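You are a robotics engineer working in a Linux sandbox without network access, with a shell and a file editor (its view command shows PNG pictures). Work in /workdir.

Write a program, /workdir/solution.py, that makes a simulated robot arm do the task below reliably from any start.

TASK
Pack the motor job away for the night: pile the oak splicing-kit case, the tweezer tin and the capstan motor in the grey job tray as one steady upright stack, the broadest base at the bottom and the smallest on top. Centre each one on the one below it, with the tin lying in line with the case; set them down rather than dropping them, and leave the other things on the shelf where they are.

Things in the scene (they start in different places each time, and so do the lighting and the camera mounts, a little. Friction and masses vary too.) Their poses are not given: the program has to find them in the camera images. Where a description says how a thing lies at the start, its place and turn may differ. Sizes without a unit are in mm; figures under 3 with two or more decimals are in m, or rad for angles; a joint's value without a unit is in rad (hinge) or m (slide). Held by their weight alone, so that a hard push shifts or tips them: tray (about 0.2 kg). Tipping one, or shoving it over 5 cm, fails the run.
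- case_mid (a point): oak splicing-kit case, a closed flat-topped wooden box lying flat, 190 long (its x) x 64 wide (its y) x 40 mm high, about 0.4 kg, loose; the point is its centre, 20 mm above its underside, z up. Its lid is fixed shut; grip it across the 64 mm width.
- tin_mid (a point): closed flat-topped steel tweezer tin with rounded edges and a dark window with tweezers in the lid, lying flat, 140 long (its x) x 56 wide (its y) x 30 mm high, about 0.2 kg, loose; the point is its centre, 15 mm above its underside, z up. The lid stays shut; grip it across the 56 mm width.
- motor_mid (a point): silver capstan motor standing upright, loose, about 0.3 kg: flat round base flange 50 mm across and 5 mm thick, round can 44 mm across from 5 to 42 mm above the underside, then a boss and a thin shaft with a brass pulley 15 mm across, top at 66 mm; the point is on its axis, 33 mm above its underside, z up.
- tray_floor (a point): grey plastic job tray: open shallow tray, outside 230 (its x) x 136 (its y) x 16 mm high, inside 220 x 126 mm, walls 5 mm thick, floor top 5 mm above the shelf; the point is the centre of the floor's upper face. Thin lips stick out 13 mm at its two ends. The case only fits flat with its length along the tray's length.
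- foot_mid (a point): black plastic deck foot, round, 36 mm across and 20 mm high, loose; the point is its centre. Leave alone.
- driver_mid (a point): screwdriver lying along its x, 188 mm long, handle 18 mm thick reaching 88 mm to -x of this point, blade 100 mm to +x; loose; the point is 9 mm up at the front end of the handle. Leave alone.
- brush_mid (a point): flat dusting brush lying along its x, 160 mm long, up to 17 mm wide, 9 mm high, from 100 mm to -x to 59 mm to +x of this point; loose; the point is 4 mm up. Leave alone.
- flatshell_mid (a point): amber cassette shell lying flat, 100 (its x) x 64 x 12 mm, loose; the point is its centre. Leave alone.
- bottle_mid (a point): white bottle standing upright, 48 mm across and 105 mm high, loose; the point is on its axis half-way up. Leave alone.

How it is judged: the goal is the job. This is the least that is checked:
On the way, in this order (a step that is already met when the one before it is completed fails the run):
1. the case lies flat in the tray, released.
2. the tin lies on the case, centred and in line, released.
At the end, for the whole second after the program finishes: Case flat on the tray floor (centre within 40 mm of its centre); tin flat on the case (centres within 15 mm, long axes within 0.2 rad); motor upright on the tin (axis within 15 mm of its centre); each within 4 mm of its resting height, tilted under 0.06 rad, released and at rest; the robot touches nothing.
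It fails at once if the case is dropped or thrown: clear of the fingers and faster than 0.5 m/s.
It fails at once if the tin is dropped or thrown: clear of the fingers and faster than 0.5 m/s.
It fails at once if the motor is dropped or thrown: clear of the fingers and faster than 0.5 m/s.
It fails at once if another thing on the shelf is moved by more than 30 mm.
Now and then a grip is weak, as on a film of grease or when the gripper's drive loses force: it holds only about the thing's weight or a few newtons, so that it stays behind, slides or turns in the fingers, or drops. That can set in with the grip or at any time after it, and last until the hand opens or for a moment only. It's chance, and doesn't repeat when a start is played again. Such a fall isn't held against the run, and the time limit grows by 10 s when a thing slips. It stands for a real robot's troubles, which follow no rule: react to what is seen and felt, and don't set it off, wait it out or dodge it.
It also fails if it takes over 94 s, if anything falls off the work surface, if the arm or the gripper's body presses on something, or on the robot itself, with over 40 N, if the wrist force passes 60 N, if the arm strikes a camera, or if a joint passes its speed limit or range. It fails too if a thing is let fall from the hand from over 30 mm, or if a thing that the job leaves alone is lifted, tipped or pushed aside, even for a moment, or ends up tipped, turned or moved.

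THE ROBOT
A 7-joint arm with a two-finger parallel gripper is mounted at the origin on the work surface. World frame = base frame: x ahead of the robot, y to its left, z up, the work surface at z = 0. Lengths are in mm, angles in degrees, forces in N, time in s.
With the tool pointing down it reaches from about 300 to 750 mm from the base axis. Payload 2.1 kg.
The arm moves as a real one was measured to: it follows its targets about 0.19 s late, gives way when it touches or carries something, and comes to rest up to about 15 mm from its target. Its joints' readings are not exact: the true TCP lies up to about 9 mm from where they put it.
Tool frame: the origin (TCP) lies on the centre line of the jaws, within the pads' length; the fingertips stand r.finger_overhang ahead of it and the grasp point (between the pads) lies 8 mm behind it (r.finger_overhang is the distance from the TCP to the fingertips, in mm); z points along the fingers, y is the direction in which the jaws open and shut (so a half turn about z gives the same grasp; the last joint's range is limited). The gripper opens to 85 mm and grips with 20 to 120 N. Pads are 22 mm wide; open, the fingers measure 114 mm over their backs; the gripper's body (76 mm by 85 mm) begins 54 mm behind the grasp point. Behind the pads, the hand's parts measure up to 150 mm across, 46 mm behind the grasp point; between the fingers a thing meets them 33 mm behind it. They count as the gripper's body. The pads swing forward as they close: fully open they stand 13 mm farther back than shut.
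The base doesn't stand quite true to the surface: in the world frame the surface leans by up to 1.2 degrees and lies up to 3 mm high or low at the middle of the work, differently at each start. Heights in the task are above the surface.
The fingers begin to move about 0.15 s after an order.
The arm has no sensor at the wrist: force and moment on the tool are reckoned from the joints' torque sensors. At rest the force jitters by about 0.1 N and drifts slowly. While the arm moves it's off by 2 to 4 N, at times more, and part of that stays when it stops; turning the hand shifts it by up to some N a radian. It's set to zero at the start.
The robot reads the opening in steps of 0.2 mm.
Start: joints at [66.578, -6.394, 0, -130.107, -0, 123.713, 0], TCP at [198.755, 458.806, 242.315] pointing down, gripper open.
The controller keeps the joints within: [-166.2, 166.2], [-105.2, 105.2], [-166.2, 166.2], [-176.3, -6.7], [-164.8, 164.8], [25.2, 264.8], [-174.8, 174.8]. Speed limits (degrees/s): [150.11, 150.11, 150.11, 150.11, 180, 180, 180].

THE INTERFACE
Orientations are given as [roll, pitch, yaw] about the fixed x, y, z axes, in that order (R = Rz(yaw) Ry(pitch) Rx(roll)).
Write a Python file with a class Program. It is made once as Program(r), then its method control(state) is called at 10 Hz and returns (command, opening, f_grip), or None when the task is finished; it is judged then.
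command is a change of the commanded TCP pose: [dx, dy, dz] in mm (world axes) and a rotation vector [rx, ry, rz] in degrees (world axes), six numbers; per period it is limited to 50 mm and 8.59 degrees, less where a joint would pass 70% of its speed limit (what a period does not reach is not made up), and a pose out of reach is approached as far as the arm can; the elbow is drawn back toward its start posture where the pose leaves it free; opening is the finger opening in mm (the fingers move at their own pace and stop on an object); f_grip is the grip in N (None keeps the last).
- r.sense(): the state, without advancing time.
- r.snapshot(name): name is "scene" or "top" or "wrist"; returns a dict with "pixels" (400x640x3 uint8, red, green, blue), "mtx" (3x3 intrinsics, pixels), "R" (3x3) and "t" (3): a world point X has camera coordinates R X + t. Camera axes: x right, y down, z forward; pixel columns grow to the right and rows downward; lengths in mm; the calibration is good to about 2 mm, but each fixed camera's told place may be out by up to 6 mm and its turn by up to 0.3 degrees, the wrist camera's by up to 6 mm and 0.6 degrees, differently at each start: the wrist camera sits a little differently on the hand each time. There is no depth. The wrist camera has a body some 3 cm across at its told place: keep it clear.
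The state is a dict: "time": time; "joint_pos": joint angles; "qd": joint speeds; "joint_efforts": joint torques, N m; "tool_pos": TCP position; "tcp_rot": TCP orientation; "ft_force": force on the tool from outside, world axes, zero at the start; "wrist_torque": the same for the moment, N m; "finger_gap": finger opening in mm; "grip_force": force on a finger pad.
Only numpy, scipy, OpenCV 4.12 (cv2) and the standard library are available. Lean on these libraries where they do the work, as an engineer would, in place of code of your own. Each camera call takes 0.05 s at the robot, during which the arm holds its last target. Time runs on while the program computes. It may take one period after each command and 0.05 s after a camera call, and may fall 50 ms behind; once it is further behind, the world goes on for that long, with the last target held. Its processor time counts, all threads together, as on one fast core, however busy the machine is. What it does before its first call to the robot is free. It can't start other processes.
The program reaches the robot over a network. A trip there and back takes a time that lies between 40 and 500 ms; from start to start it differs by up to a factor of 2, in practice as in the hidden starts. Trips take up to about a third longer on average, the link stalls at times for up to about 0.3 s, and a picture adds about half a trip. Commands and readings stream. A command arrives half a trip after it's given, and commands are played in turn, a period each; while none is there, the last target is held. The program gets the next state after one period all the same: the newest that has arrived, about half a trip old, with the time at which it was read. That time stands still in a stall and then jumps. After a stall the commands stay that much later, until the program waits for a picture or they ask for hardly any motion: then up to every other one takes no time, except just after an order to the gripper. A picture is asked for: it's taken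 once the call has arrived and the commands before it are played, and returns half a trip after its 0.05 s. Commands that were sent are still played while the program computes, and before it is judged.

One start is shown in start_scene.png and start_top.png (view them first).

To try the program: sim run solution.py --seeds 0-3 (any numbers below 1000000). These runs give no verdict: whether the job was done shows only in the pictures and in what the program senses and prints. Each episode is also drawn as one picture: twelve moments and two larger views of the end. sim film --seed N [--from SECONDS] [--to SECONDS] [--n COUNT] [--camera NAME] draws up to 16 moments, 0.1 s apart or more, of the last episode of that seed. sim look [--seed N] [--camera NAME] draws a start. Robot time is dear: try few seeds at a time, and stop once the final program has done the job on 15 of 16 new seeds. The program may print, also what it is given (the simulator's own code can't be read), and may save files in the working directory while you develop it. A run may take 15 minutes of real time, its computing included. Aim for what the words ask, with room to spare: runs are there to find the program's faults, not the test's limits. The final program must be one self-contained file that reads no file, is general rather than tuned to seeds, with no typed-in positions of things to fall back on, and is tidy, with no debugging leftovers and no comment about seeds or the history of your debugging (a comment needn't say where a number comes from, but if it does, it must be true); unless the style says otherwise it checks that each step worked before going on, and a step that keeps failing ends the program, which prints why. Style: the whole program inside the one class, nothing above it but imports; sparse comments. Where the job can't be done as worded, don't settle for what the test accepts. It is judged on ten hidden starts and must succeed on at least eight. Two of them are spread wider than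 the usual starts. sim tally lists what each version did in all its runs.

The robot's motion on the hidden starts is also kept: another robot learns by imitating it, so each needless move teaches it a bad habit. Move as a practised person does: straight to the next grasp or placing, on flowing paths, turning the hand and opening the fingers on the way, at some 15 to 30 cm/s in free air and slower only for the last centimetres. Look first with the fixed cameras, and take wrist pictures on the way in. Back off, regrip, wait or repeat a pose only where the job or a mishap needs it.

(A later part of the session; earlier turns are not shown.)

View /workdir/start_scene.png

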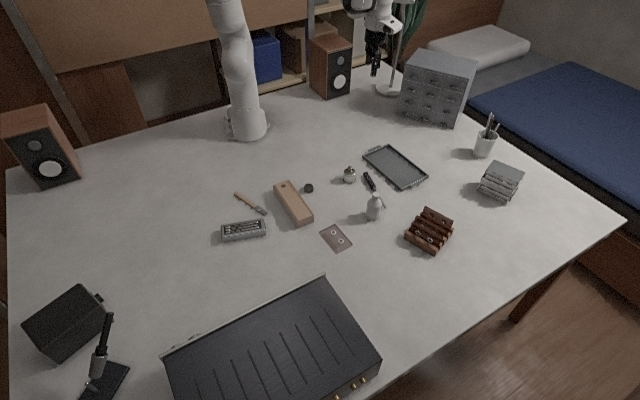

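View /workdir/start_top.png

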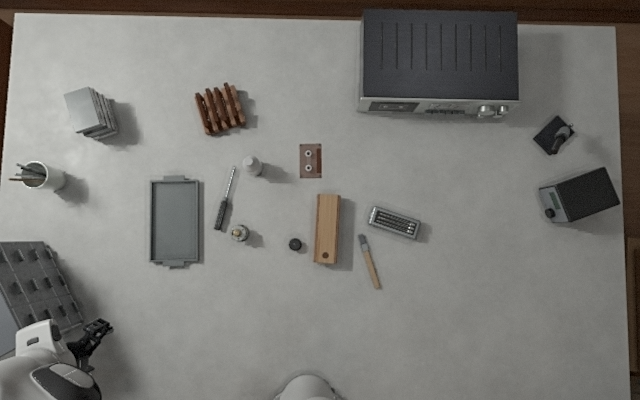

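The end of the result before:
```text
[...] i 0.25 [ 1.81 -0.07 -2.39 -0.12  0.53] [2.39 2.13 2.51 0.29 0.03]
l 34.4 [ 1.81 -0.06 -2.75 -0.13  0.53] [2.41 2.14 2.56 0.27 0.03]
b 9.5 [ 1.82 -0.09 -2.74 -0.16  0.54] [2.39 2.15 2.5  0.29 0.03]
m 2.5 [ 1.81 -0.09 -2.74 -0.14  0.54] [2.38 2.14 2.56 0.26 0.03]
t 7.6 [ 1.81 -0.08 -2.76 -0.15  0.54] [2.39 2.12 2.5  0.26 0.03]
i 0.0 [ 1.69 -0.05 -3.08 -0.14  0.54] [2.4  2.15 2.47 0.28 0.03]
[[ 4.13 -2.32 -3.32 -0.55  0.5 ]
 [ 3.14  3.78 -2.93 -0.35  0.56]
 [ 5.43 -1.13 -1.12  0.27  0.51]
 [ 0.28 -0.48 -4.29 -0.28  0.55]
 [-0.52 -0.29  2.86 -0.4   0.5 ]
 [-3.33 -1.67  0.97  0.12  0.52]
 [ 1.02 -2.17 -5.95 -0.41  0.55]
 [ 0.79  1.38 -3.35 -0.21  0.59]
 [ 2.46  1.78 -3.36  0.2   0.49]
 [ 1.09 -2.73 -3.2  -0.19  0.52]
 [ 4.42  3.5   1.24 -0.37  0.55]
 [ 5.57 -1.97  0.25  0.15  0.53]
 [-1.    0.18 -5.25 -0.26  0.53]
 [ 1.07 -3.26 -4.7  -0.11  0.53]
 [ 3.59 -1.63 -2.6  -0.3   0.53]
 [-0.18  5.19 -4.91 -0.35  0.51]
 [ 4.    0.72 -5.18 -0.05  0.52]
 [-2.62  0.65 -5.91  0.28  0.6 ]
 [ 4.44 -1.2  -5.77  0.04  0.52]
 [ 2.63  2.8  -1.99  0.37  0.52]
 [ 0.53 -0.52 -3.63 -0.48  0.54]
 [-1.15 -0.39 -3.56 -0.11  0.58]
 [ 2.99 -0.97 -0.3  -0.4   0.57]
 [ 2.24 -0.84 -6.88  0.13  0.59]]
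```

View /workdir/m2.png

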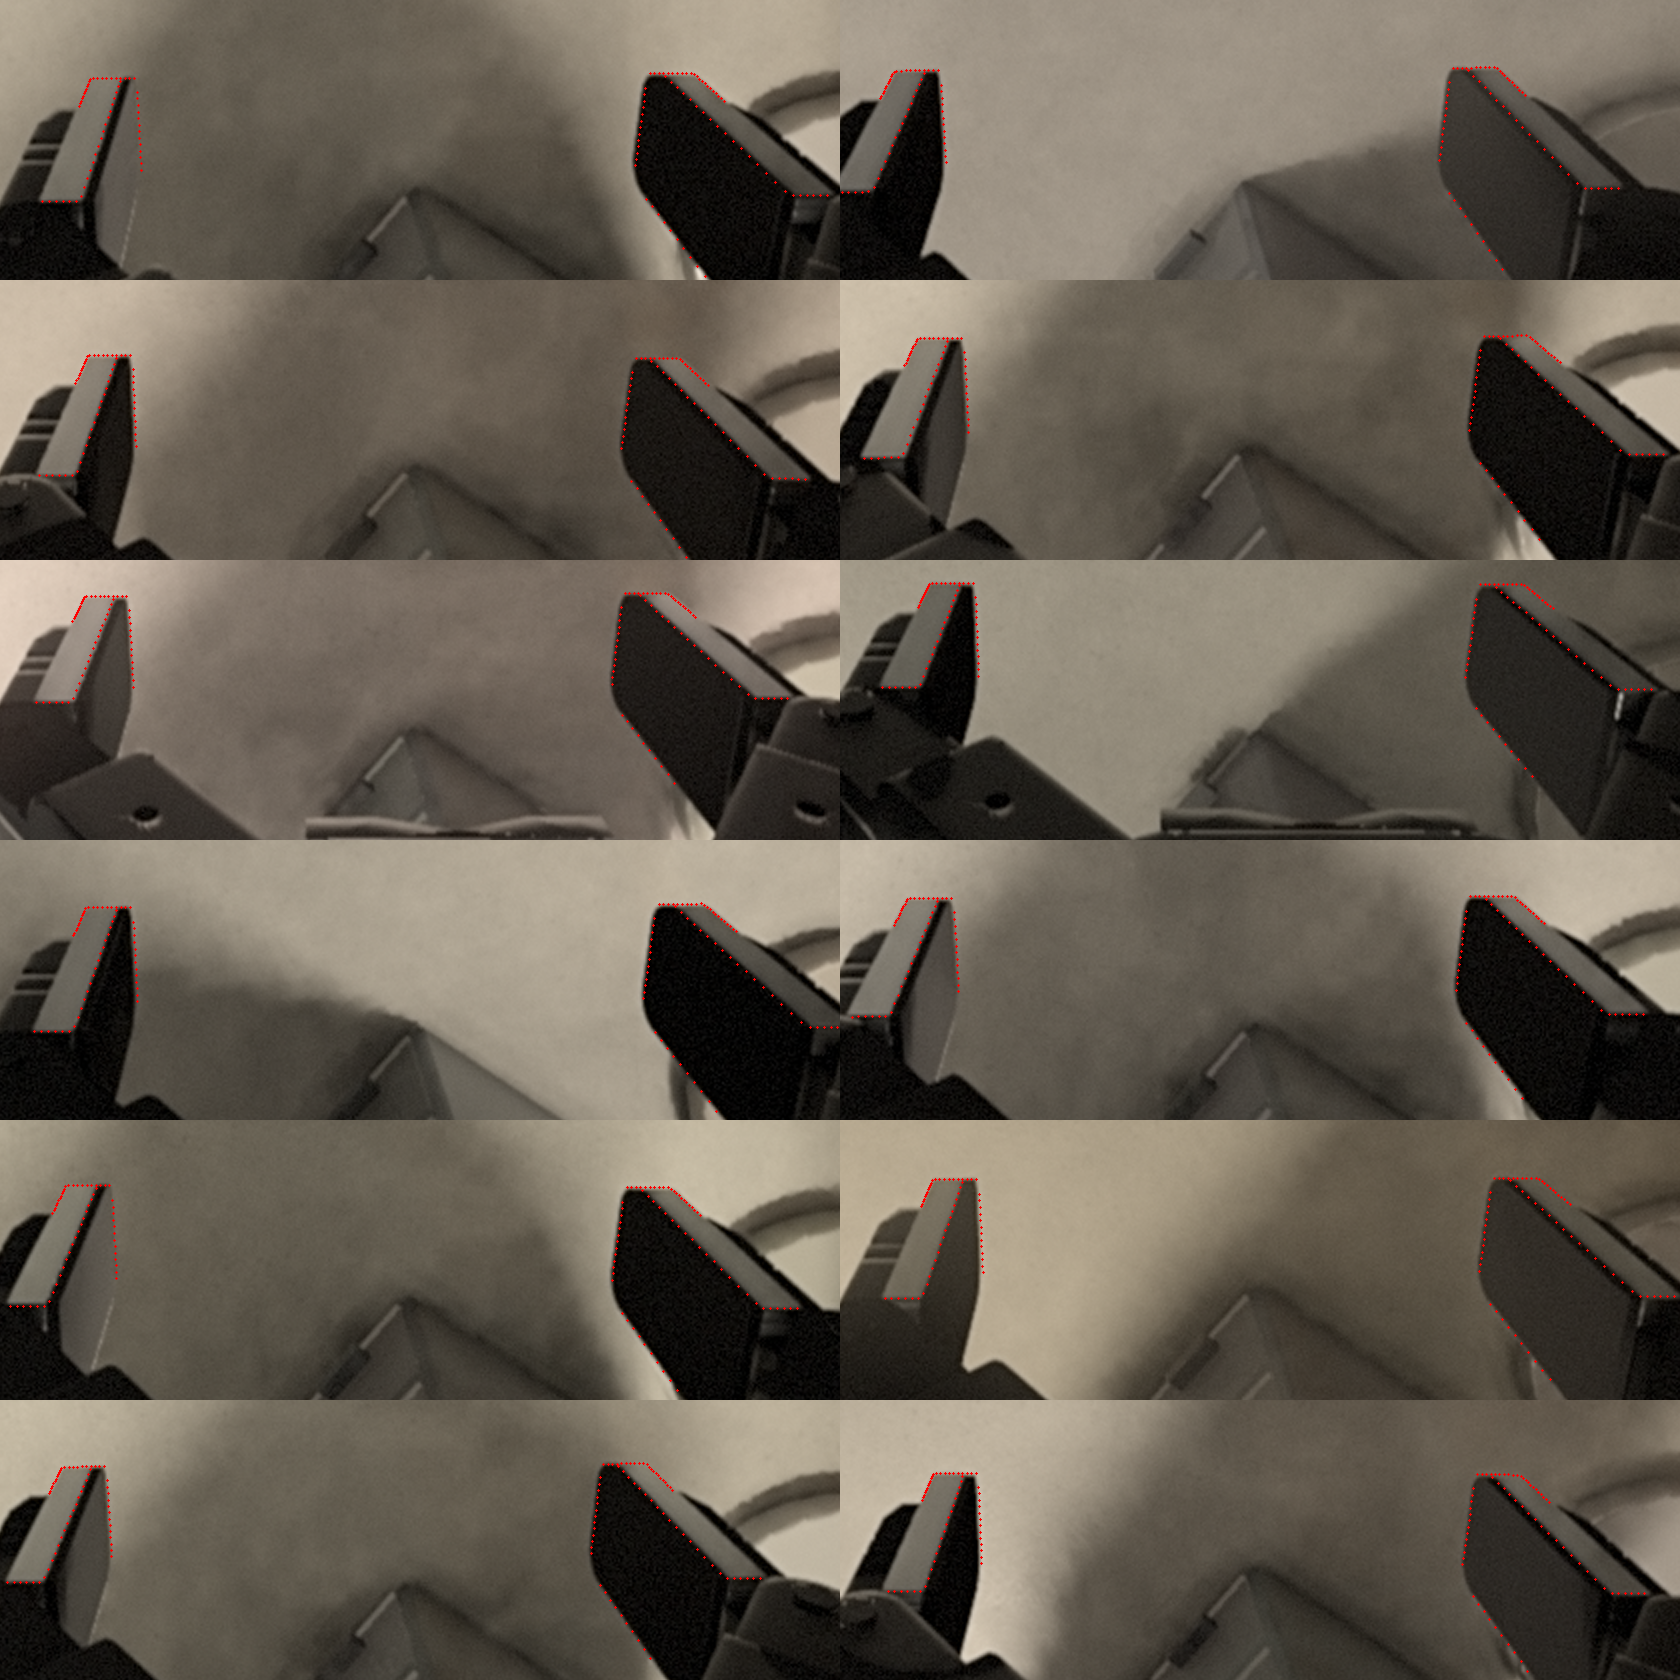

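```bash
cd /workdir; cat > solution.py <<'E'
import cv2
import numpy as np
from numpy.lib.stride_tricks import sliding_window_view
from scipy import ndimage, signal
from scipy.spatial.transform import Rotation


class Program:
    """Stacks the case, the tin and the motor in the tray.

    A pose is [x, y, z, yaw, pitch, roll] or the same as a 4x4 frame. A thing's frame lies at the
    middle of its underside; the hand's is the tool frame turned over, so that its z points up.
    """

    STACK = ("tray", "case", "tin", "motor")
    # length, width, height; of the driver and the brush only the handles
    SIZE = {"case": (190, 64, 40), "tray": (230, 136, 16), "tin": (140, 56, 30), "shell": (100, 64, 12),
            "brush": (110, 17, 9), "driver": (88, 18, 18), "motor": (50, 50, 66), "foot": (36, 36, 20),
            "bottle": (48, 48, 105)}
    # round things as stacked cylinders: radius, bottom, top
    DRUMS = {"motor": ((25, 0, 5), (22, 5, 42), (7.5, 57, 66)), "foot": ((18, 0, 20),),
             "bottle": ((24, 0, 70), (11, 90, 105))}
    # width between the pads, height of the fingertips above the underside
    GRASP = {"case": (64, 16), "tin": (56, 11), "motor": (44, 22)}
    TRAY_FLOOR = 5
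    GRIP_FORCE = 60
    TRIES = 4
    CRUISE, TURN, CREEP = 27, 6, 2.5  # mm or degrees per period
    CELL, MAP_X, MAP_Y, MAP_Z = 3.5, 900, 660, 20

    class Mishap(Exception):
        pass

    def __init__(self, r):
        cv2.setNumThreads(1)
        self.r = r
        self.rng = np.random.default_rng(0)
        self.banks = {name: {yaw: self.kernels(name, yaw) for yaw in ([0] if name in self.DRUMS else range(-90, 90, 10))}
                      for name in self.SIZE}
        self.map_y, self.map_x = np.meshgrid(np.arange(self.MAP_Y, -self.MAP_Y, -self.CELL),
                                             np.arange(self.MAP_X, 150, -self.CELL))
        self.state = r.sense()
        self.goal = self.measured(self.state["tcp_rot"][2])
        self.sent = [self.goal.copy()] * 5
        self.queue = np.zeros((0, 6))
        self.trim, self.trimming = np.zeros(6), np.ones(6)
        self.opening = 85
        self.mount = np.eye(4)
        self.things = {}
        self.held, self.in_hand = None, None
        self.steps = self.job()

    def control(self, state):
        self.state = state
        try:
            next(self.steps)
        except StopIteration:
            return None
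        except self.Mishap as why:
            print("Stopped:", why)
            return None
        return self.command(), self.opening, self.GRIP_FORCE

    # ---- the job

    def job(self):
        self.survey()
        for base, name in zip(self.STACK, self.STACK[1:]):
            for _ in range(self.TRIES):
                try:
                    yield from self.pick(name, base)
                    yield from self.place(name, base)
                    break
                except self.Mishap as why:
                    print(f"{name}: {why}")
                    yield from self.recover(name)
            else:
                raise self.Mishap(f"the {name} could not be stacked in {self.TRIES} tries")
        yield from self.run_until(0)
        print("Stack complete.")

    def pick(self, name, base):
        width = self.GRASP[name][0]
        grasp, opening = self.choose_grasp(name, base)
        target = self.pose(self.things[name] @ grasp, self.planned()[3])
        rise = self.SIZE[name][2] - grasp[2, 3]
        self.travel(self.offset(target, -12, rise + 75))
        self.opening = opening
        yield from self.run_until(4)
        self.stroke([0, 0, -45, 0, 0, 0], 9)
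        yield from self.run_until(6)
        if not self.sight(self.look("wrist"), name, (22, 22, 14, 6)):
            raise self.Mishap("it is not where it was expected")
        target = self.pose(self.things[name] @ grasp, target[3])
        self.stroke((target - self.planned()) * [1, 1, 0, 1, 1, 1], 5)
        yield from self.run_until(3)
        for _ in range(15):
            error = (np.linalg.inv(self.frame(target)) @ self.frame(self.measured()))[:3, 3]
            if abs(error[1]) < (opening - width) / 2 - 2:
                break
            yield
        self.stroke(target - self.planned(), 8)
        level = self.state["ft_force"][2]
        while len(self.queue):
            if self.state["ft_force"][2] - level > 12:
                raise self.Mishap("the fingers met something on the way down")
            yield
        self.opening = 0
        self.trimming[:] = 0
        yield from self.wait_for(lambda: self.state["grip_force"] > 15 or self.state["finger_gap"] < width - 6, 15)
        self.in_hand = np.linalg.inv(self.frame(self.measured())) @ self.things[name]
        self.in_hand = self.frame(self.pose(self.in_hand) * [1, 0, 1, 0, 1, 0])
        self.held = name
        self.trimming[:] = 1
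        if abs(self.state["finger_gap"] - width) > 5:
            raise self.Mishap("the fingers did not close on it")

    def place(self, name, base):
        width = self.GRASP[name][0]
        yaw = self.choose_set_down(name, base, self.planned()[3], self.in_hand)[1]
        back, above = (-35, 45) if base == "tray" else (0, 35)
        self.travel(self.offset(self.set_down(name, base, yaw, self.in_hand), back, above))
        yield from self.run_until(2)
        pic = self.look("wrist")
        self.check_in_hand(pic)
        if base == "tray":
            self.sight(pic, base, (16, 16, 8, 3))
        target = self.set_down(name, base, yaw, self.in_hand)
        margin = 16 if base == "tray" else 9
        self.stroke((target - self.planned()) * [1, 1, 0, 1, 1, 1], 6)
        self.stroke([0, 0, target[2] + margin - self.planned()[2], 0, 0, 0], 8)
        yield from self.touch_down(target[2], margin)
        self.things[name] = self.frame(self.measured()) @ self.in_hand
        self.held = None
        self.opening = min(85, width + 20)
        yield from self.wait_for(lambda: self.state["finger_gap"] > width + 5, 15)
        top = self.things[name][2, 3] + self.SIZE[name][2]
        self.stroke(self.offset(self.planned(), -20, top + 75 - self.planned()[2]) - self.planned(), 9)
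        yield from self.run_until(6)
        self.trimming[:] = 1
        yield from self.run_until(2)
        self.things[name] = self.frame(self.pose(self.things[name]) * [1, 1, 1, 1, 0, 0])
        if not self.sight(self.look("wrist"), name, (14, 14, 6, 5)):
            raise self.Mishap("it is not where it was set down")
        self.check_stacked(name, base)

    def touch_down(self, height, margin):
        """Creep on from the queued descent until the load rests, then stop pressing."""
        forces = []
        yield from self.run_until(3)
        self.queue_up(np.array([0, 0, -self.CREEP, 0, 0, 0]) * np.r_[0.3, 0.7, np.ones(int(2 * margin / self.CREEP) + 6)][:, None])
        self.trimming[2] = 0
        while len(self.queue):
            self.check_grip()
            forces.append(self.state["ft_force"][2])
            if forces[-1] - min(forces[-8:]) > 4:
                self.queue = self.queue[:0]
                self.trimming[:] = 0
                self.stroke([0, 0, max(0, self.measured()[2] - 2 - self.goal[2]), 0, 0, 0], 1)
                yield
                return
            yield
        raise self.Mishap("it found no support")

    def check_grip(self):
        if self.held and self.state["finger_gap"] < self.GRASP[self.held][0] - 6:
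            raise self.Mishap("it slipped out of the fingers")

    def check_in_hand(self, pic):
        pose, quality = self.refine(pic, self.held, pic["hand"] @ self.in_hand, (6, 2, 8, 1, 6))
        self.seen_in_hand = np.linalg.inv(pic["hand"]) @ pose

    def check_stacked(self, name, base):
        x, y, z, yaw = self.pose(np.linalg.inv(self.things[base]) @ self.things[name])[:4]
        skew = 0 if name in self.DRUMS else abs((yaw + 90) % 180 - 90)
        if np.hypot(x, y) > (25 if base == "tray" else 8) or skew > 6:
            raise self.Mishap(f"it sits {np.hypot(x, y):.0f} mm and {skew:.0f} degrees off")

    def recover(self, name):
        raise self.Mishap("no recovery")
        yield

    # ---- planning

    def set_down(self, name, base, yaw, in_hand):
        """The hand's pose, with about the given yaw, that rests the thing on the middle of its base."""
        x, y, z, along = self.pose(self.things[base])[:4]
        z += self.TRAY_FLOOR if base == "tray" else self.SIZE[base][2]
        if name not in self.DRUMS:
            yaw = along + 180 * round((yaw - along) / 180)
        return self.pose(self.frame([x, y, z, yaw]) @ np.linalg.inv(in_hand), yaw)

    def choose_set_down(self, name, base, yaw, in_hand):
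        options = []
        for turn in range(-180, 181, 20 if name in self.DRUMS else 180):
            pose = self.set_down(name, base, yaw + turn, in_hand)
            cost = self.crowding(pose, self.GRASP[name][0] + 20, (name, base, "tray")) + self.turn_cost(pose, yaw)
            options.append((cost, pose[3]))
        return min(options)

    def choose_grasp(self, name, base):
        """The hand's frame in the thing's frame, and the opening, that keep clear of the neighbours."""
        width, tips = self.GRASP[name]
        now, options = self.planned()[3], []
        place = self.pose(self.things[name])
        is_round = name in self.DRUMS
        for turn in range(-180, 181, 15 if is_round else 180):
            yaw = now + turn if is_round else place[3] + 180 * round((now + turn - place[3]) / 180)
            onward = 0 if is_round else self.choose_set_down(name, base, yaw, self.frame([0, 0, -tips]))[0]
            for shift in [0] if is_round else (0, -10, 10, -20, 20, -30, 30):
                for lift in (0, 3) if is_round else (0, 3, 6):
                    for play in (22, 14):
                        pose = self.offset([*place[:3], yaw, 0, 0], shift, tips + lift + self.tip(width))
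                        opening = min(85, width + play)
                        cost = self.crowding(pose, opening, (name,)) + self.turn_cost(pose, now) + onward
                        options.append((cost + abs(shift) / 8 + lift / 3 + (22 - play) / 5, opening, list(pose)))
        _, opening, pose = min(options)
        self.things[name] = self.frame([*place[:3], pose[3]])
        return np.linalg.inv(self.things[name]) @ self.frame(pose), opening

    @staticmethod
    def turn_cost(pose, yaw):
        last_joint = abs(np.degrees(np.arctan2(pose[1], pose[0])) - pose[3])
        return abs(pose[3] - yaw) / 40 + max(0, last_joint - 100) / 30 + 100 * (last_joint > 158)

    def hand_points(self, gap):
        """Points on the outside of the fingers, the linkage, the body and the camera."""
        tip, half = -self.tip(gap), gap / 2
        rows = [(11, half, tip), (11, half + 8, tip), (8, half + 14.5, tip + 6), (14, half + 18, tip + 36),
                (18, 75, 50), (38, 43, 62)]
        return np.array([(a * x, b * y, z) for x, y, z in rows for a in (-1, 0, 1) for b in (-1, 1)]
                        + [(-90, y, 112) for y in (-45, -20, 5)])

    def solids(self, points, ignore):
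        """For each solid in the scene: the points' level distance from it, and the height of its top."""
        for name, frame in self.things.items():
            if name not in ignore:
                local = self.apply(np.linalg.inv(frame), points)[..., :2]
                length, width, height = self.SIZE[name]
                for radius, _, top in self.DRUMS.get(name, ()):
                    yield np.linalg.norm(local, axis=-1) - radius, frame[2, 3] + top + 10 * (name == "bottle")
                if name not in self.DRUMS:
                    over = np.abs(local) - (length / 2 + 13 * (name == "tray"), width / 2)
                    yield np.linalg.norm(np.maximum(over, 0), axis=-1), frame[2, 3] + height

    def crowding(self, pose, gap, ignore):
        points = self.apply(self.frame(pose), self.hand_points(gap))
        room = [np.maximum(apart, 1.5 * (points[:, 2] - top)).min() for apart, top in self.solids(points, ignore)]
        return (np.maximum(0, 10 - np.array(room)) ** 2).sum() / 8

    def travel(self, target):
        """Queue one arc to the target: rise, pass over what is in the way and come down, all overlapping."""
        start = self.planned()
        level = (target - start) * [1, 1, 0, 1, 1, 1]
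        length = max(np.hypot(*level[:2]), np.abs(level[3:]).max() * self.CRUISE / self.TURN)
        body = self.hand_points(self.GRASP[self.held][0] if self.held else 85)
        if self.held:
            body = np.vstack([body, self.apply(self.in_hand, self.underside(self.held))])
        marks = np.linspace(0, 1, 50)
        points = np.array([self.apply(self.frame(start + level * s), body) for s in marks])
        floor = np.full(points.shape[:2], 20.0)
        for apart, top in self.solids(points, (self.held,)):
            floor = np.maximum(floor, np.where(apart < 25, top, 0))
        need = start[2] + (floor + 22 - points[..., 2]).max(1)
        cruise = max(start[2], target[2], need.max() if length > 10 else 0)
        across, up = self.periods(length), self.periods(cruise - start[2])
        down = max(self.periods(cruise - target[2]), across // 2)
        ticks = np.arange(1, 120)
        done = lambda n, delay: np.interp(ticks - delay, np.arange(n + 1), np.r_[0, self.profile(n).cumsum()])
        pending = np.interp(ticks, np.arange(len(self.queue) + 1), np.r_[0, self.queue[:, 2].cumsum()])
        rising = self.goal[2] + pending + (cruise - start[2]) * done(up, 0)

        def clears(z, s):
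            moving = (s * length > 4) & ((1 - s) * length > 4)
            return (z >= np.interp(s, marks, need) - 8)[moving].all()

        lead = next((d for d in range(20) if clears(rising, done(across, d))), 20)
        first = max(0, lead + across - down)
        fall = next((d for d in range(first, lead + across) if
                     clears(rising + (target[2] - cruise) * done(down, d), done(across, lead))), lead + across)
        self.stroke([0, 0, cruise - start[2], 0, 0, 0], up)
        self.stroke(level, across, lead)
        if cruise > target[2]:
            self.stroke([0, 0, target[2] - cruise, 0, 0, 0], down, fall)

    def underside(self, name):
        length, width, _ = self.SIZE[name]
        return [(x * length, y * width, 0) for x in np.linspace(-0.5, 0.5, 7) for y in (-0.5, 0.5)]

    # ---- motion

    def measured(self, near=None):
        roll, pitch, yaw = self.state["tcp_rot"]
        near = self.goal[3] if near is None else near
        return np.array([*self.state["tool_pos"], near + (yaw - near + 180) % 360 - 180, pitch, roll % 360 - 180])

    def planned(self):
        return self.goal + self.queue.sum(0)

    def periods(self, distance):
        flat_out = abs(distance) / self.CRUISE
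        return max(2, int(np.ceil(flat_out + 5 if flat_out > 5 else np.sqrt(20 * flat_out))))

    @staticmethod
    def profile(periods):
        t = np.arange(periods) + 0.5
        speed = np.sin(np.pi / 2 * np.minimum(1, np.minimum(t, periods - t) / min(5, periods / 2))) ** 2
        return speed / speed.sum()

    def queue_up(self, moves, delay=0):
        self.queue = np.pad(self.queue, ((0, max(0, delay + len(moves) - len(self.queue))), (0, 0)))
        self.queue[delay:delay + len(moves)] += moves

    def stroke(self, change, periods, delay=0):
        """Add a smooth move on top of those already under way."""
        self.queue_up(np.outer(self.profile(periods), change), delay)

    def run_until(self, periods_left):
        while len(self.queue) > periods_left:
            self.check_grip()
            yield

    @staticmethod
    def wait_for(condition, periods):
        for _ in range(periods):
            yield
            if condition():
                return

    def command(self):
        """The next step along the queue, with a trim that takes up the arm's standing error."""
        self.goal = self.goal + self.queue[:1].sum(0)
        self.queue = self.queue[1:]
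        expected = np.array([0.15, 0.25, 0.35, 0.25, 0]) @ self.sent
        pace = np.abs(self.sent[-1] - self.sent[0]) / 4 / [8, 8, 8, 1.5, 1.5, 1.5]
        gain = self.trimming * 0.3 / (1 + pace ** 2 + 0.2 * pace.max() ** 2)
        limit = np.array([20, 20, 20, 3, 3, 3])
        self.trim = np.clip(self.trim + gain * (expected - self.measured() - self.trim), -limit, limit)
        last, new = self.sent[-1], self.goal + self.trim
        self.sent = self.sent[1:] + [new]
        turn = Rotation.from_matrix(self.frame(new)[:3, :3] @ self.frame(last)[:3, :3].T)
        return np.r_[new[:3] - last[:3], turn.as_rotvec(degrees=True)]

    # ---- geometry

    @staticmethod
    def frame(pose):
        frame = np.eye(4)
        frame[:3, :3] = Rotation.from_euler("ZYX", [*pose[3:], 0, 0, 0][:3], degrees=True).as_matrix()
        frame[:3, 3] = pose[:3]
        return frame

    @staticmethod
    def pose(frame, near=0.0):
        yaw, pitch, roll = Rotation.from_matrix(frame[:3, :3]).as_euler("ZYX", degrees=True)
        return np.array([*frame[:3, 3], near + (yaw - near + 180) % 360 - 180, pitch, roll])

    @staticmethod
    def offset(pose, ahead, up):
        yaw = np.radians(pose[3])
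        return np.array(pose, float) + [ahead * np.cos(yaw), ahead * np.sin(yaw), up, 0, 0, 0]

    @staticmethod
    def apply(frame, points):
        return np.asarray(points, float) @ frame[:3, :3].T + frame[:3, 3]

    def tip(self, gap):
        """How far the fingertips reach beyond the TCP at an opening."""
        return self.r.finger_overhang - 13 * (gap / 85) ** 2.4

    def project(self, pic, points):
        pixels = self.apply(pic["view"], points) @ pic["mtx"].T
        return pixels[..., :2] / pixels[..., 2:]

    # ---- seeing

    def look(self, camera):
        shot = self.r.snapshot(camera)
        view = np.eye(4)
        view[:3, :3], view[:3, 3] = shot["R"], shot["t"]
        rgb = shot["pixels"].astype(np.float32)
        grey = cv2.transform(rgb, np.full((1, 3), 1 / 3)) + 25
        pic = {"rgb": rgb, "tones": cv2.merge([np.log(grey), (rgb[..., 0] - rgb[..., 2]) / grey]),
               "mtx": np.asarray(shot["mtx"]), "view": view, "hidden": np.zeros(grey.shape, np.uint8)}
        if camera == "wrist":
            if "hand" not in self.things and not hasattr(self, "told"):
                self.calibrate(pic)
            pic["hand"] = np.linalg.inv(view) @ self.told
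            pic["view"] = view @ pic["hand"] @ self.mount @ np.linalg.inv(pic["hand"])
            self.hide_fingers(pic)
        pic["eye"] = np.linalg.inv(pic["view"])[:3, 3]
        return pic

    def calibrate(self, pic):
        """Find how the wrist camera sits from where it sees the open pads; the arm must be still."""
        hand = self.frame(self.measured())
        self.told = pic["view"] @ hand
        z, edges = 3 - self.tip(85), []
        for side in (-1, 1):
            face, seam, back = side * 42.5, side * 45, side * 50.1
            edges += [self.polyline([(-9.5, back, z + 10), (-9.5, back, z), (-9.5, face, z)], 0.8, -side),
                      self.polyline([(-9.5, seam, z + 34.4), (-9.5, seam, z)], 2, -side),
                      self.polyline([(-9.5, back, z + 34.4), (-9.5, seam, z + 34.4)], 0.8, -side),
                      self.polyline([(-7.5, face, z), (8.5, face, z)], 1.2, -side)]
        edges.append(self.polyline([(11, 42.5, z + 4), (11, 42.5, z + 25)], 2, -1))
        seen, quality = self.fit(pic, np.vstack(edges), hand, (8, 8, 8, 0.8))
        if quality > 0.4:
            self.mount = np.linalg.inv(hand) @ seen

    def hide(self, pic, frame, points):
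        hull = cv2.convexHull(np.int32(self.project(pic, self.apply(frame, points))))
        cv2.fillConvexPoly(pic["hidden"], hull, 1)
        cv2.polylines(pic["hidden"], [hull], True, 1, 10)

    def hide_fingers(self, pic):
        half = self.state["finger_gap"] / 2
        tip = 2 - self.tip(2 * half)
        finger = [(11, half, tip), (11, half + 8, tip), (8, half + 14, tip + 5), (11, half, tip + 36), (11, half + 15, tip + 36)]
        links = [(14, half + 3, tip + 33), (14, half + 38, tip + 44), (20, 75, 65), (20, 0, 62), (20, half - 4, tip + 42)]
        for part in (finger, links):
            for side in (-1, 1):
                self.hide(pic, pic["hand"], [(a * x, side * y, z) for x, y, z in part for a in (-1, 1)])

    def sight(self, pic, name, spread):
        """Update where a thing lies from a picture; false if it is not to be seen there."""
        if self.held:
            below = np.array(self.underside(self.held))
            self.hide(pic, pic["hand"] @ self.in_hand, np.vstack([below, below + (0, 0, self.SIZE[self.held][2])]))
        frame, quality = self.refine(pic, name, self.things[name], spread)
        if quality > 0.15:
            self.things[name] = frame
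        return quality > 0.15

    def survey(self):
        top, scene = self.look("top"), self.look("scene")
        self.look("wrist")
        cues = self.cues(top)
        reach = np.hypot(self.map_x, self.map_y)
        free = (reach > 250) & (reach < 900) & (self.map_x > 200) & (self.map_x < 860) & (abs(self.map_y) < 590)
        for name, (length, width, height) in self.SIZE.items():
            area = free & (reach < 790) if name in self.STACK else free
            options = []
            for score, x, y, yaw in self.match(cues, name, area, {"bottle": 30, "motor": 3}.get(name, 2)):
                frame = self.lifted(top, name, x, y, yaw)
                if name in ("bottle", "motor"):
                    frame, quality = self.refine(top, name, frame, (10, 10), 1)
                    score = score / 3 + quality + (self.refine(scene, name, frame, (15, 15), 1)[1] if quality > 0.12 else 0)
                options.append((score, x, y, yaw, frame))
            score, x, y, yaw, frame = max(options, key=lambda option: option[0])
            if name in self.STACK and score < 0.25:
                raise self.Mishap(f"the {name} is not to be seen")
            if name in self.STACK[:3]:
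                frame = self.refine(top, name, frame, (10, 10, 0, 8))[0]
            self.things[name] = frame
            local = self.apply(np.linalg.inv(self.frame([x, y, 0, yaw])), np.dstack([self.map_x, self.map_y, reach]))
            covered = (abs(local[..., 0]) < length / 2 + 5) & (abs(local[..., 1]) < width / 2 + 5)
            free &= ~covered
            for cue in cues.values():
                cue[covered] = 0

    def lifted(self, pic, name, x, y, yaw, z=0.0):
        """The frame of a thing standing at height z whose top face appears at x, y in the map."""
        face = {"motor": 52, "bottle": 62}.get(name, self.SIZE[name][2])
        ray = np.array([x, y, self.MAP_Z]) - pic["eye"]
        return self.frame([*(pic["eye"] + ray * (z + face - pic["eye"][2]) / ray[2])[:2], z, yaw])

    def cues(self, pic):
        """Maps of the surface, seen from above, of the traits that tell the things apart."""
        def ramp(value, zero, one):
            return np.clip((value - zero) / (one - zero), 0, 1)

        plane = [[0, -self.CELL, self.MAP_X], [-self.CELL, 0, self.MAP_Y], [0, 0, self.MAP_Z], [0, 0, 1]]
        size = self.map_x.shape[::-1]
        rgb = cv2.warpPerspective(pic["rgb"], pic["mtx"] @ pic["view"][:3] @ plane, size,
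                                  flags=cv2.WARP_INVERSE_MAP | cv2.INTER_CUBIC, borderMode=cv2.BORDER_REPLICATE)
        rgb /= np.median(rgb[40:-40:3, 60:-60:3], (0, 1))
        grey = rgb.mean(2)
        shelf = cv2.medianBlur(np.clip(grey[::3, ::3] * 128, 1, 255).astype(np.uint8), 35)
        light = grey / cv2.resize(cv2.GaussianBlur(shelf / np.float32(128), (0, 0), 2), size)
        warm = (rgb[..., 0] - rgb[..., 2]) / (grey + 0.15)
        yellow = (rgb[..., 1] - rgb[..., 2]) / (grey + 0.15)
        plain = ramp(warm, 0.2, 0.08)
        gx, gy = (cv2.Sobel(light, cv2.CV_32F, *order, scale=1 / 8) for order in ((1, 0), (0, 1)))
        power = gx * gx + gy * gy + 0.012 ** 2
        return {"oak": ramp(warm, 0.1, 0.22) * ramp(light, 0.5, 0.7),
                "amber": ramp(warm, 0.03, 0.12) * ramp(light, 0.95, 0.8),
                "grey": ramp(light, 0.95, 0.7) * plain,
                "black": ramp(light, 0.7, 0.4) * plain,
                "pale": ramp(light, 0.6, 0.85) * plain,
                "busy": ramp(np.abs(light - cv2.medianBlur(light, 5)), 0.02, 0.12) * plain,
                "brass": ramp(yellow, 0.02, 0.1),
                "edge": (gx * gx + gy * gy) / power,
                "cos2": (gx * gx - gy * gy) / power, "sin2": 2 * gx * gy / power}

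    def kernels(self, name, yaw):
        length, width, _ = self.SIZE[name]
        n = int((np.hypot(length, width) / 2 + 14) / self.CELL)
        y, x = np.meshgrid(*[-self.CELL * np.arange(-n, n + 1, dtype=np.float32)] * 2)
        c, s = np.cos(np.radians(yaw)), np.sin(np.radians(yaw))
        if name in self.DRUMS:
            outside = np.hypot(x, y) - width / 2
        else:
            outside = np.maximum(abs(c * x + s * y) - length / 2, abs(c * y - s * x) - width / 2)

        def band(inner, outer):
            inside = np.float32((outside >= inner) & (outside < outer))
            return inside / inside.sum()

        if name == "tray":
            return {"grey": band(-99, 0) - band(2, 12), "busy": band(-6, 2) - 2 * band(-99, -12)}
        if name == "motor":
            return {"brass": band(-99, -15) - 2 * band(-8, 8), "busy": band(-99, 0) - band(6, 14)}
        if name == "bottle":
            rim, angle = band(-2, 4), 2 * np.arctan2(x, y)
            return {"cos2": rim * np.cos(angle), "sin2": rim * np.sin(angle), "pale": band(-99, -4) / 2,
                    "edge": band(-99, -4) / 2}
        cue = {"case": "oak", "brush": "oak", "tin": "busy", "shell": "amber", "driver": "black", "foot": "black"}[name]
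        return {cue: band(-99, 0) - band(2, 12)}

    def match(self, cues, name, area, count):
        """The likeliest places of a thing in the maps, each as score, x, y, yaw."""
        bank = self.banks[name]
        stacks = {cue: np.array([kernel[cue] for kernel in bank.values()]) for cue in bank[0]}
        any_turn = sum(signal.fftconvolve(cues[cue], stack.mean(0), "same") for cue, stack in stacks.items())
        any_turn[~area] = -9
        peaks = np.argwhere((any_turn == cv2.dilate(any_turn, np.ones((9, 9)))) & area)
        slack, found = 0 if name in self.DRUMS else 9, []
        for i, j in peaks[np.argsort(-any_turn[tuple(peaks.T)])[:count]]:
            scores = 0
            for cue, stack in stacks.items():
                crop = cv2.getRectSubPix(cues[cue], (stack.shape[1] + 2 * slack,) * 2, (float(j), float(i)))
                scores = scores + np.tensordot(sliding_window_view(crop, stack.shape[1:]), stack, ((2, 3), (1, 2)))
            di, dj, turn = np.unravel_index(scores.argmax(), scores.shape)
            found.append((scores.max(), self.MAP_X - self.CELL * (i + di - slack),
                          self.MAP_Y - self.CELL * (j + dj - slack), list(bank)[turn]))
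        return found

    @staticmethod
    def polyline(corners, step, dark_side=0):
        """Points along straight edges, each with the edge's direction and its darker side, if known."""
        parts = []
        for a, b in zip(np.array(corners[:-1], float), np.array(corners[1:], float)):
            length = np.linalg.norm(b - a)
            n = max(2, round(length / step))
            parts.append(np.c_[a + np.outer(np.arange(n) + 0.5, b - a) / n, np.tile([*(b - a) / length, dark_side], (n, 1))])
        return np.vstack(parts)

    def outline(self, name, eye):
        """The edges of a thing that show from a point given in its own frame."""
        if name in self.DRUMS:
            return self.drum_outline(self.DRUMS[name], eye)
        length, width, height = self.SIZE[name]
        square = np.array([(1, 1), (-1, 1), (-1, -1), (1, -1), (1, 1)]) / 2
        corners, parts = square * (length, width), []
        for a, b in zip(corners, corners[1:]):
            step = np.linalg.norm(b - a) / (22 if a[1] == b[1] else 14)
            parts.append(self.polyline([(*a, height), (*b, height)], step))
            if (eye[:2] - (a + b) / 2) @ (a + b) > 0:
                parts.append(self.polyline([(*a, 0), (*b, 0)], step))
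        if name == "tray":
            parts.append(self.polyline(np.c_[square * (length - 10, width - 10), [height] * 5], 10))
        return np.vstack(parts)

    def drum_outline(self, drums, eye):
        facing, reach, parts = np.arctan2(eye[1], eye[0]), np.hypot(*eye[:2]), []
        for radius, bottom, top in drums:
            a = facing + np.linspace(-np.pi, np.pi, int(radius * 1.4), endpoint=False)
            for z, b in ((top, a), (bottom, a[np.cos(a - facing) > 0.2])):
                parts.append(np.c_[radius * np.cos(b), radius * np.sin(b), z + 0 * b, -np.sin(b), np.cos(b), 0 * b, 0 * b])
            if reach > 0.25 * eye[2] and top - bottom > 15:
                for b in facing + np.arccos(radius / reach) * np.array([-1, 1]):
                    x, y = radius * np.cos(b), radius * np.sin(b)
                    parts.append(self.polyline([(x, y, bottom), (x, y, top)], 6))
        edges = np.vstack(parts)
        for radius, bottom, top in drums:
            points, z = edges[:, None, :3], np.linspace(bottom + 0.1, top, 6)[:, None]
            through = points + (eye - points) * (z - points[..., 2:]) / (eye[2] - points[..., 2:])
            edges = edges[((points[..., 2] >= z.T) | (np.linalg.norm(through[..., :2], axis=2) > radius - 0.5)).all(1)]
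        return edges

    def refine(self, pic, name, frame, spread, passes=2):
        return self.fit(pic, self.outline(name, self.apply(np.linalg.inv(frame), pic["eye"])), frame, spread, passes)

    def fit(self, pic, edges, frame, spread, passes=2):
        """Move a model within the spread of its pose until its edges lie on the picture's: frame, quality."""
        spread = np.array([*spread, 0, 0, 0, 0][:6], float)
        shift, reach, crowd = np.zeros(6), spread, 25 * np.count_nonzero(spread) ** 2

        def pixels(change, points=edges[:, :3]):
            return self.project(pic, self.apply(frame @ self.frame(change), points))

        for _ in range(passes):
            uv = pixels(shift)
            along = pixels(shift, edges[:, :3] + edges[:, 3:6]) - uv
            along /= np.linalg.norm(along, axis=1, keepdims=True)
            across = along[:, ::-1] * (1, -1)
            gain = np.array([((pixels(shift + unit) - uv) * across).sum(1) for unit in np.eye(6)])
            span = int(np.clip(np.linalg.norm(gain.T * reach, axis=1).max(), 4, 90)) + 2
            grid = np.float32(uv[:, None] + across[:, None] * np.arange(-span, span + 0.1, 0.5)[:, None])
            strips = sum(cv2.remap(pic["tones"], grid + np.float32(k * along[:, None]), None, cv2.INTER_LINEAR,
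                                   borderMode=cv2.BORDER_REPLICATE) for k in range(-2, 3)) / 5
            slope = 2 * ndimage.gaussian_filter1d(strips, 1.4, axis=1, order=1)
            strength = np.hypot(slope[..., 0], 2 * slope[..., 1]) * (slope[..., 0] * edges[:, 6:] >= 0)
            proof = strength / (strength + 0.04)
            proof -= 0.7 * ndimage.gaussian_filter1d(proof, 10, axis=1)
            shown = cv2.remap(pic["hidden"], grid, None, cv2.INTER_NEAREST, borderValue=1) == 0
            proof *= shown
            in_view = max(shown[:, 2 * span].sum(), 20)
            rows = np.arange(len(proof))
            swarm = self.rng.uniform(-1, 1, (3 * crowd, 6)) * reach
            for blur in np.geomspace(max(span / 7, 1), 0.3, 7):
                table = ndimage.gaussian_filter1d(proof, 2 * blur, axis=1)
                score = table[rows, np.clip(2 * (swarm @ gain + span) + 0.5, 0, 4 * span).astype(int)].sum(1) / in_view
                cost = 0.03 / (1 + blur) * (((shift + swarm) / (spread + 1e-9)) ** 2).sum(1)
                order = np.argsort(cost - score)[:crowd // 10]
                elite, quality = swarm[order], score[order[0]]
                jitter = np.minimum(reach / 3, 0.6 * blur / (np.sqrt((gain ** 2).mean(1)) + 1e-9))
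                a, b, c = elite[self.rng.integers(len(elite), size=(3, crowd))]
                swarm = np.vstack([elite, a + 0.4 * (b - c) + self.rng.normal(size=(crowd, 6)) * jitter])
            shift, reach = shift + elite[0], reach / 5
        return frame @ self.frame(shift), quality
E
cat > devtail.py <<'E'

import pickle, glob, time
np.set_printoptions(precision=1,suppress=True,linewidth=170)
Base=Program
class Program(Base):
    def __init__(s,r):
        s.log=[];s.fits=[];s.shots=[]
        class R:
            finger_overhang=r.finger_overhang
            def sense(_): return r.sense()
            def snapshot(_,n):
                p=r.snapshot(n); s.shots.append((n,p,s.state)); return p
        Base.__init__(s,R())
    def look(s,c):
        p=Base.look(s,c); p['i']=len(s.shots)-1; p['cam']=c; return p
    def refine(s,pic,name,frame,spread,passes=2):
        F,q=Base.refine(s,pic,name,frame,spread,passes)
        if pic['cam']=='wrist' or s.state['time']>1:
            s.fits.append(dict(i=pic['i'],name=name,frame=frame,spread=spread,F=F,q=q,view=pic['view'],hidden=np.packbits(pic['hidden']),hand=pic.get('hand'),held=s.held,t=s.state['time']))
        return F,q
    def sight(s,pic,name,*a):
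        F=s.things[name]; ok=Base.sight(s,pic,name,*a)
        print('%.1f see %s q%.2f'%(s.state['time'],name,s.fits[-1]['q']),s.pose(s.things[name])[:4],'d',s.pose(np.linalg.inv(F)@s.things[name])); return ok
    def check_in_hand(s,pic):
        F=s.in_hand; r=Base.check_in_hand(s,pic); f=s.fits[-1]
        print('%.1f inhand q%.2f'%(s.state['time'],f['q']),s.pose(F),s.pose(np.linalg.inv(pic['hand'])@f['F'])); return r
    def control(s,st):
        t=time.process_time(); c=Base.control(s,st)
        s.log.append(dict(st=st,goal=s.goal.copy(),trim=s.trim.copy(),meas=s.measured(),op=s.opening,cpu=time.process_time()-t,held=s.held))
        if c is None:
            n='data/run%03d.pkl'%len(glob.glob('data/run*')); print(n)
            pickle.dump(dict(log=s.log,fits=s.fits,shots=s.shots,things=s.things,mount=s.mount),open(n,'wb'))
        return c
E
cat > t1.py <<'E'
from u import *; from solution import Program; import time,types,sys
o=[]
for i in range(24):
    d=G(i); P=Program(types.SimpleNamespace(finger_overhang=11,sense=lambda:d['st'],snapshot=lambda n:d[n]))
    t=time.time(); P.survey(); t1=time.time(); g=[P.choose_grasp(n,b) for b,n in zip(P.STACK,P.STACK[1:])]
    print(i,'%.2f %.2f'%(t1-t,time.time()-t1),P.pose(P.mount)[:4],[(a[:3,3].round().tolist(),b) for a,b in g])
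    pic=P.look('top'); im=None
    for n,F in P.things.items(): im=draw(P,pic,P.outline(n,P.apply(np.linalg.inv(F),pic['eye']))[::2],F,im,2,(255,0,0) if n=='bottle' else (0,0,255))
    o.append(cv2.resize(im[160:640,260:1060],None,fx=.6,fy=.6,interpolation=cv2.INTER_AREA))
cv2.imwrite('m.png',grid(o,4))
E
OMP_NUM_THREADS=1 python3 t1.py
```

View /workdir/m.png

```text
0 2.66 0.23 [2.7  2.22 0.08 0.65] [([-0.0, 0.0, 20.0], 85), ([0.0, 0.0, 17.0], 78), ([-0.0, 0.0, 30.0], 66)]
1 1.38 0.27 [ 1.63 -3.77 -0.39  0.37] [([-0.0, 0.0, 20.0], 85), ([0.0, 0.0, 17.0], 78), ([0.0, 0.0, 30.0], 66)]
2 0.84 0.20 [ 3.98  1.1  -1.99 -0.2 ] [([-0.0, -0.0, 20.0], 85), ([0.0, 0.0, 17.0], 78), ([0.0, 0.0, 30.0], 66)]
3 1.56 0.19 [-1.1   0.46  1.07  0.34] [([-0.0, 0.0, 20.0], 85), ([0.0, 0.0, 17.0], 78), ([0.0, 0.0, 30.0], 66)]
4 0.64 0.21 [-2.07  0.24 -5.72  0.45] [([-0.0, 0.0, 20.0], 85), ([0.0, 0.0, 17.0], 78), ([0.0, 0.0, 30.0], 66)]
5 0.77 0.20 [-4.82  1.59 -3.53 -0.1 ] [([0.0, -0.0, 20.0], 85), ([-0.0, 0.0, 17.0], 78), ([0.0, 0.0, 30.0], 66)]
6 1.73 0.22 [-0.6   2.19  3.07  0.29] [([0.0, -0.0, 20.0], 85), ([-0.0, -0.0, 17.0], 78), ([0.0, -0.0, 30.0], 66)]
7 0.86 0.24 [-0.89 -1.34  0.55  0.15] [([0.0, 0.0, 20.0], 85), ([0.0, 0.0, 17.0], 78), ([0.0, 0.0, 30.0], 66)]
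8 0.75 0.19 [ 0.96 -1.7   0.46 -0.26] [([-0.0, -0.0, 20.0], 85), ([0.0, 0.0, 17.0], 78), ([0.0, 0.0, 30.0], 66)]
9 0.52 0.17 [-0.56  2.64  0.44  0.17] [([0.0, 0.0, 20.0], 85), ([0.0, 0.0, 17.0], 78), ([0.0, 0.0, 30.0], 66)]
10 1.76 0.22 [ 2.92 -3.46 -4.29  0.39] [([0.0, 0.0, 20.0], 85), ([0.0, 0.0, 17.0], 78), ([0.0, 0.0, 30.0], 66)]
11 0.60 0.17 [ 4.01  1.84 -2.96 -0.06] [([0.0, 0.0, 20.0], 85), ([-0.0, 0.0, 17.0], 78), ([0.0, 0.0, 30.0], 66)]
12 0.48 0.20 [-2.48 -0.14  2.42  0.29] [([0.0, 0.0, 20.0], 85), ([0.0, 0.0, 17.0], 78), ([0.0, 0.0, 30.0], 66)]
13 1.50 0.20 [-0.39  3.24  1.44  0.07] [([-0.0, 0.0, 20.0], 85), ([0.0, 0.0, 17.0], 78), ([0.0, 0.0, 30.0], 66)]
14 0.67 0.18 [ 2.01  1.72 -0.22  0.24] [([-0.0, 0.0, 20.0], 85), ([0.0, 0.0, 17.0], 78), ([-0.0, 0.0, 30.0], 66)]
15 0.42 0.21 [-1.63 -5.25  2.01  0.4 ] [([0.0, 0.0, 20.0], 85), ([0.0, 0.0, 17.0], 78), ([0.0, 0.0, 30.0], 66)]
16 0.52 0.22 [ 2.56 -0.78  2.13  0.  ] [([0.0, 0.0, 20.0], 85), ([0.0, -0.0, 17.0], 78), ([-0.0, 0.0, 30.0], 66)]
17 0.53 0.20 [-4.1  -0.72  2.92 -0.23] [([-0.0, -0.0, 20.0], 85), ([0.0, 0.0, 17.0], 78), ([-0.0, 0.0, 30.0], 66)]
18 0.46 0.20 [2.96 1.08 2.66 0.03] [([-0.0, 0.0, 20.0], 85), ([0.0, 0.0, 17.0], 78), ([0.0, 0.0, 30.0], 66)]
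19 0.86 0.21 [ 1.05 -2.87 -0.91 -0.41] [([0.0, 0.0, 20.0], 85), ([0.0, 0.0, 17.0], 78), ([0.0, 0.0, 30.0], 66)]
20 1.02 0.22 [-0.96  0.62  0.82  0.4 ] [([0.0, -0.0, 20.0], 85), ([0.0, 0.0, 17.0], 78), ([0.0, 0.0, 30.0], 66)]
21 0.60 0.19 [-2.62  0.47  0.9   0.08] [([0.0, 0.0, 20.0], 85), ([0.0, -0.0, 17.0], 78), ([0.0, 0.0, 30.0], 66)]
22 0.48 0.20 [ 1.43  0.98 -2.62  0.35] [([0.0, 0.0, 20.0], 85), ([0.0, 0.0, 17.0], 78), ([0.0, -0.0, 30.0], 66)]
23 0.47 0.24 [ 0.78  0.93  3.85 -0.05] [([0.0, -0.0, 20.0], 85), ([0.0, 0.0, 17.0], 78), ([-0.0, 0.0, 30.0], 66)]
```

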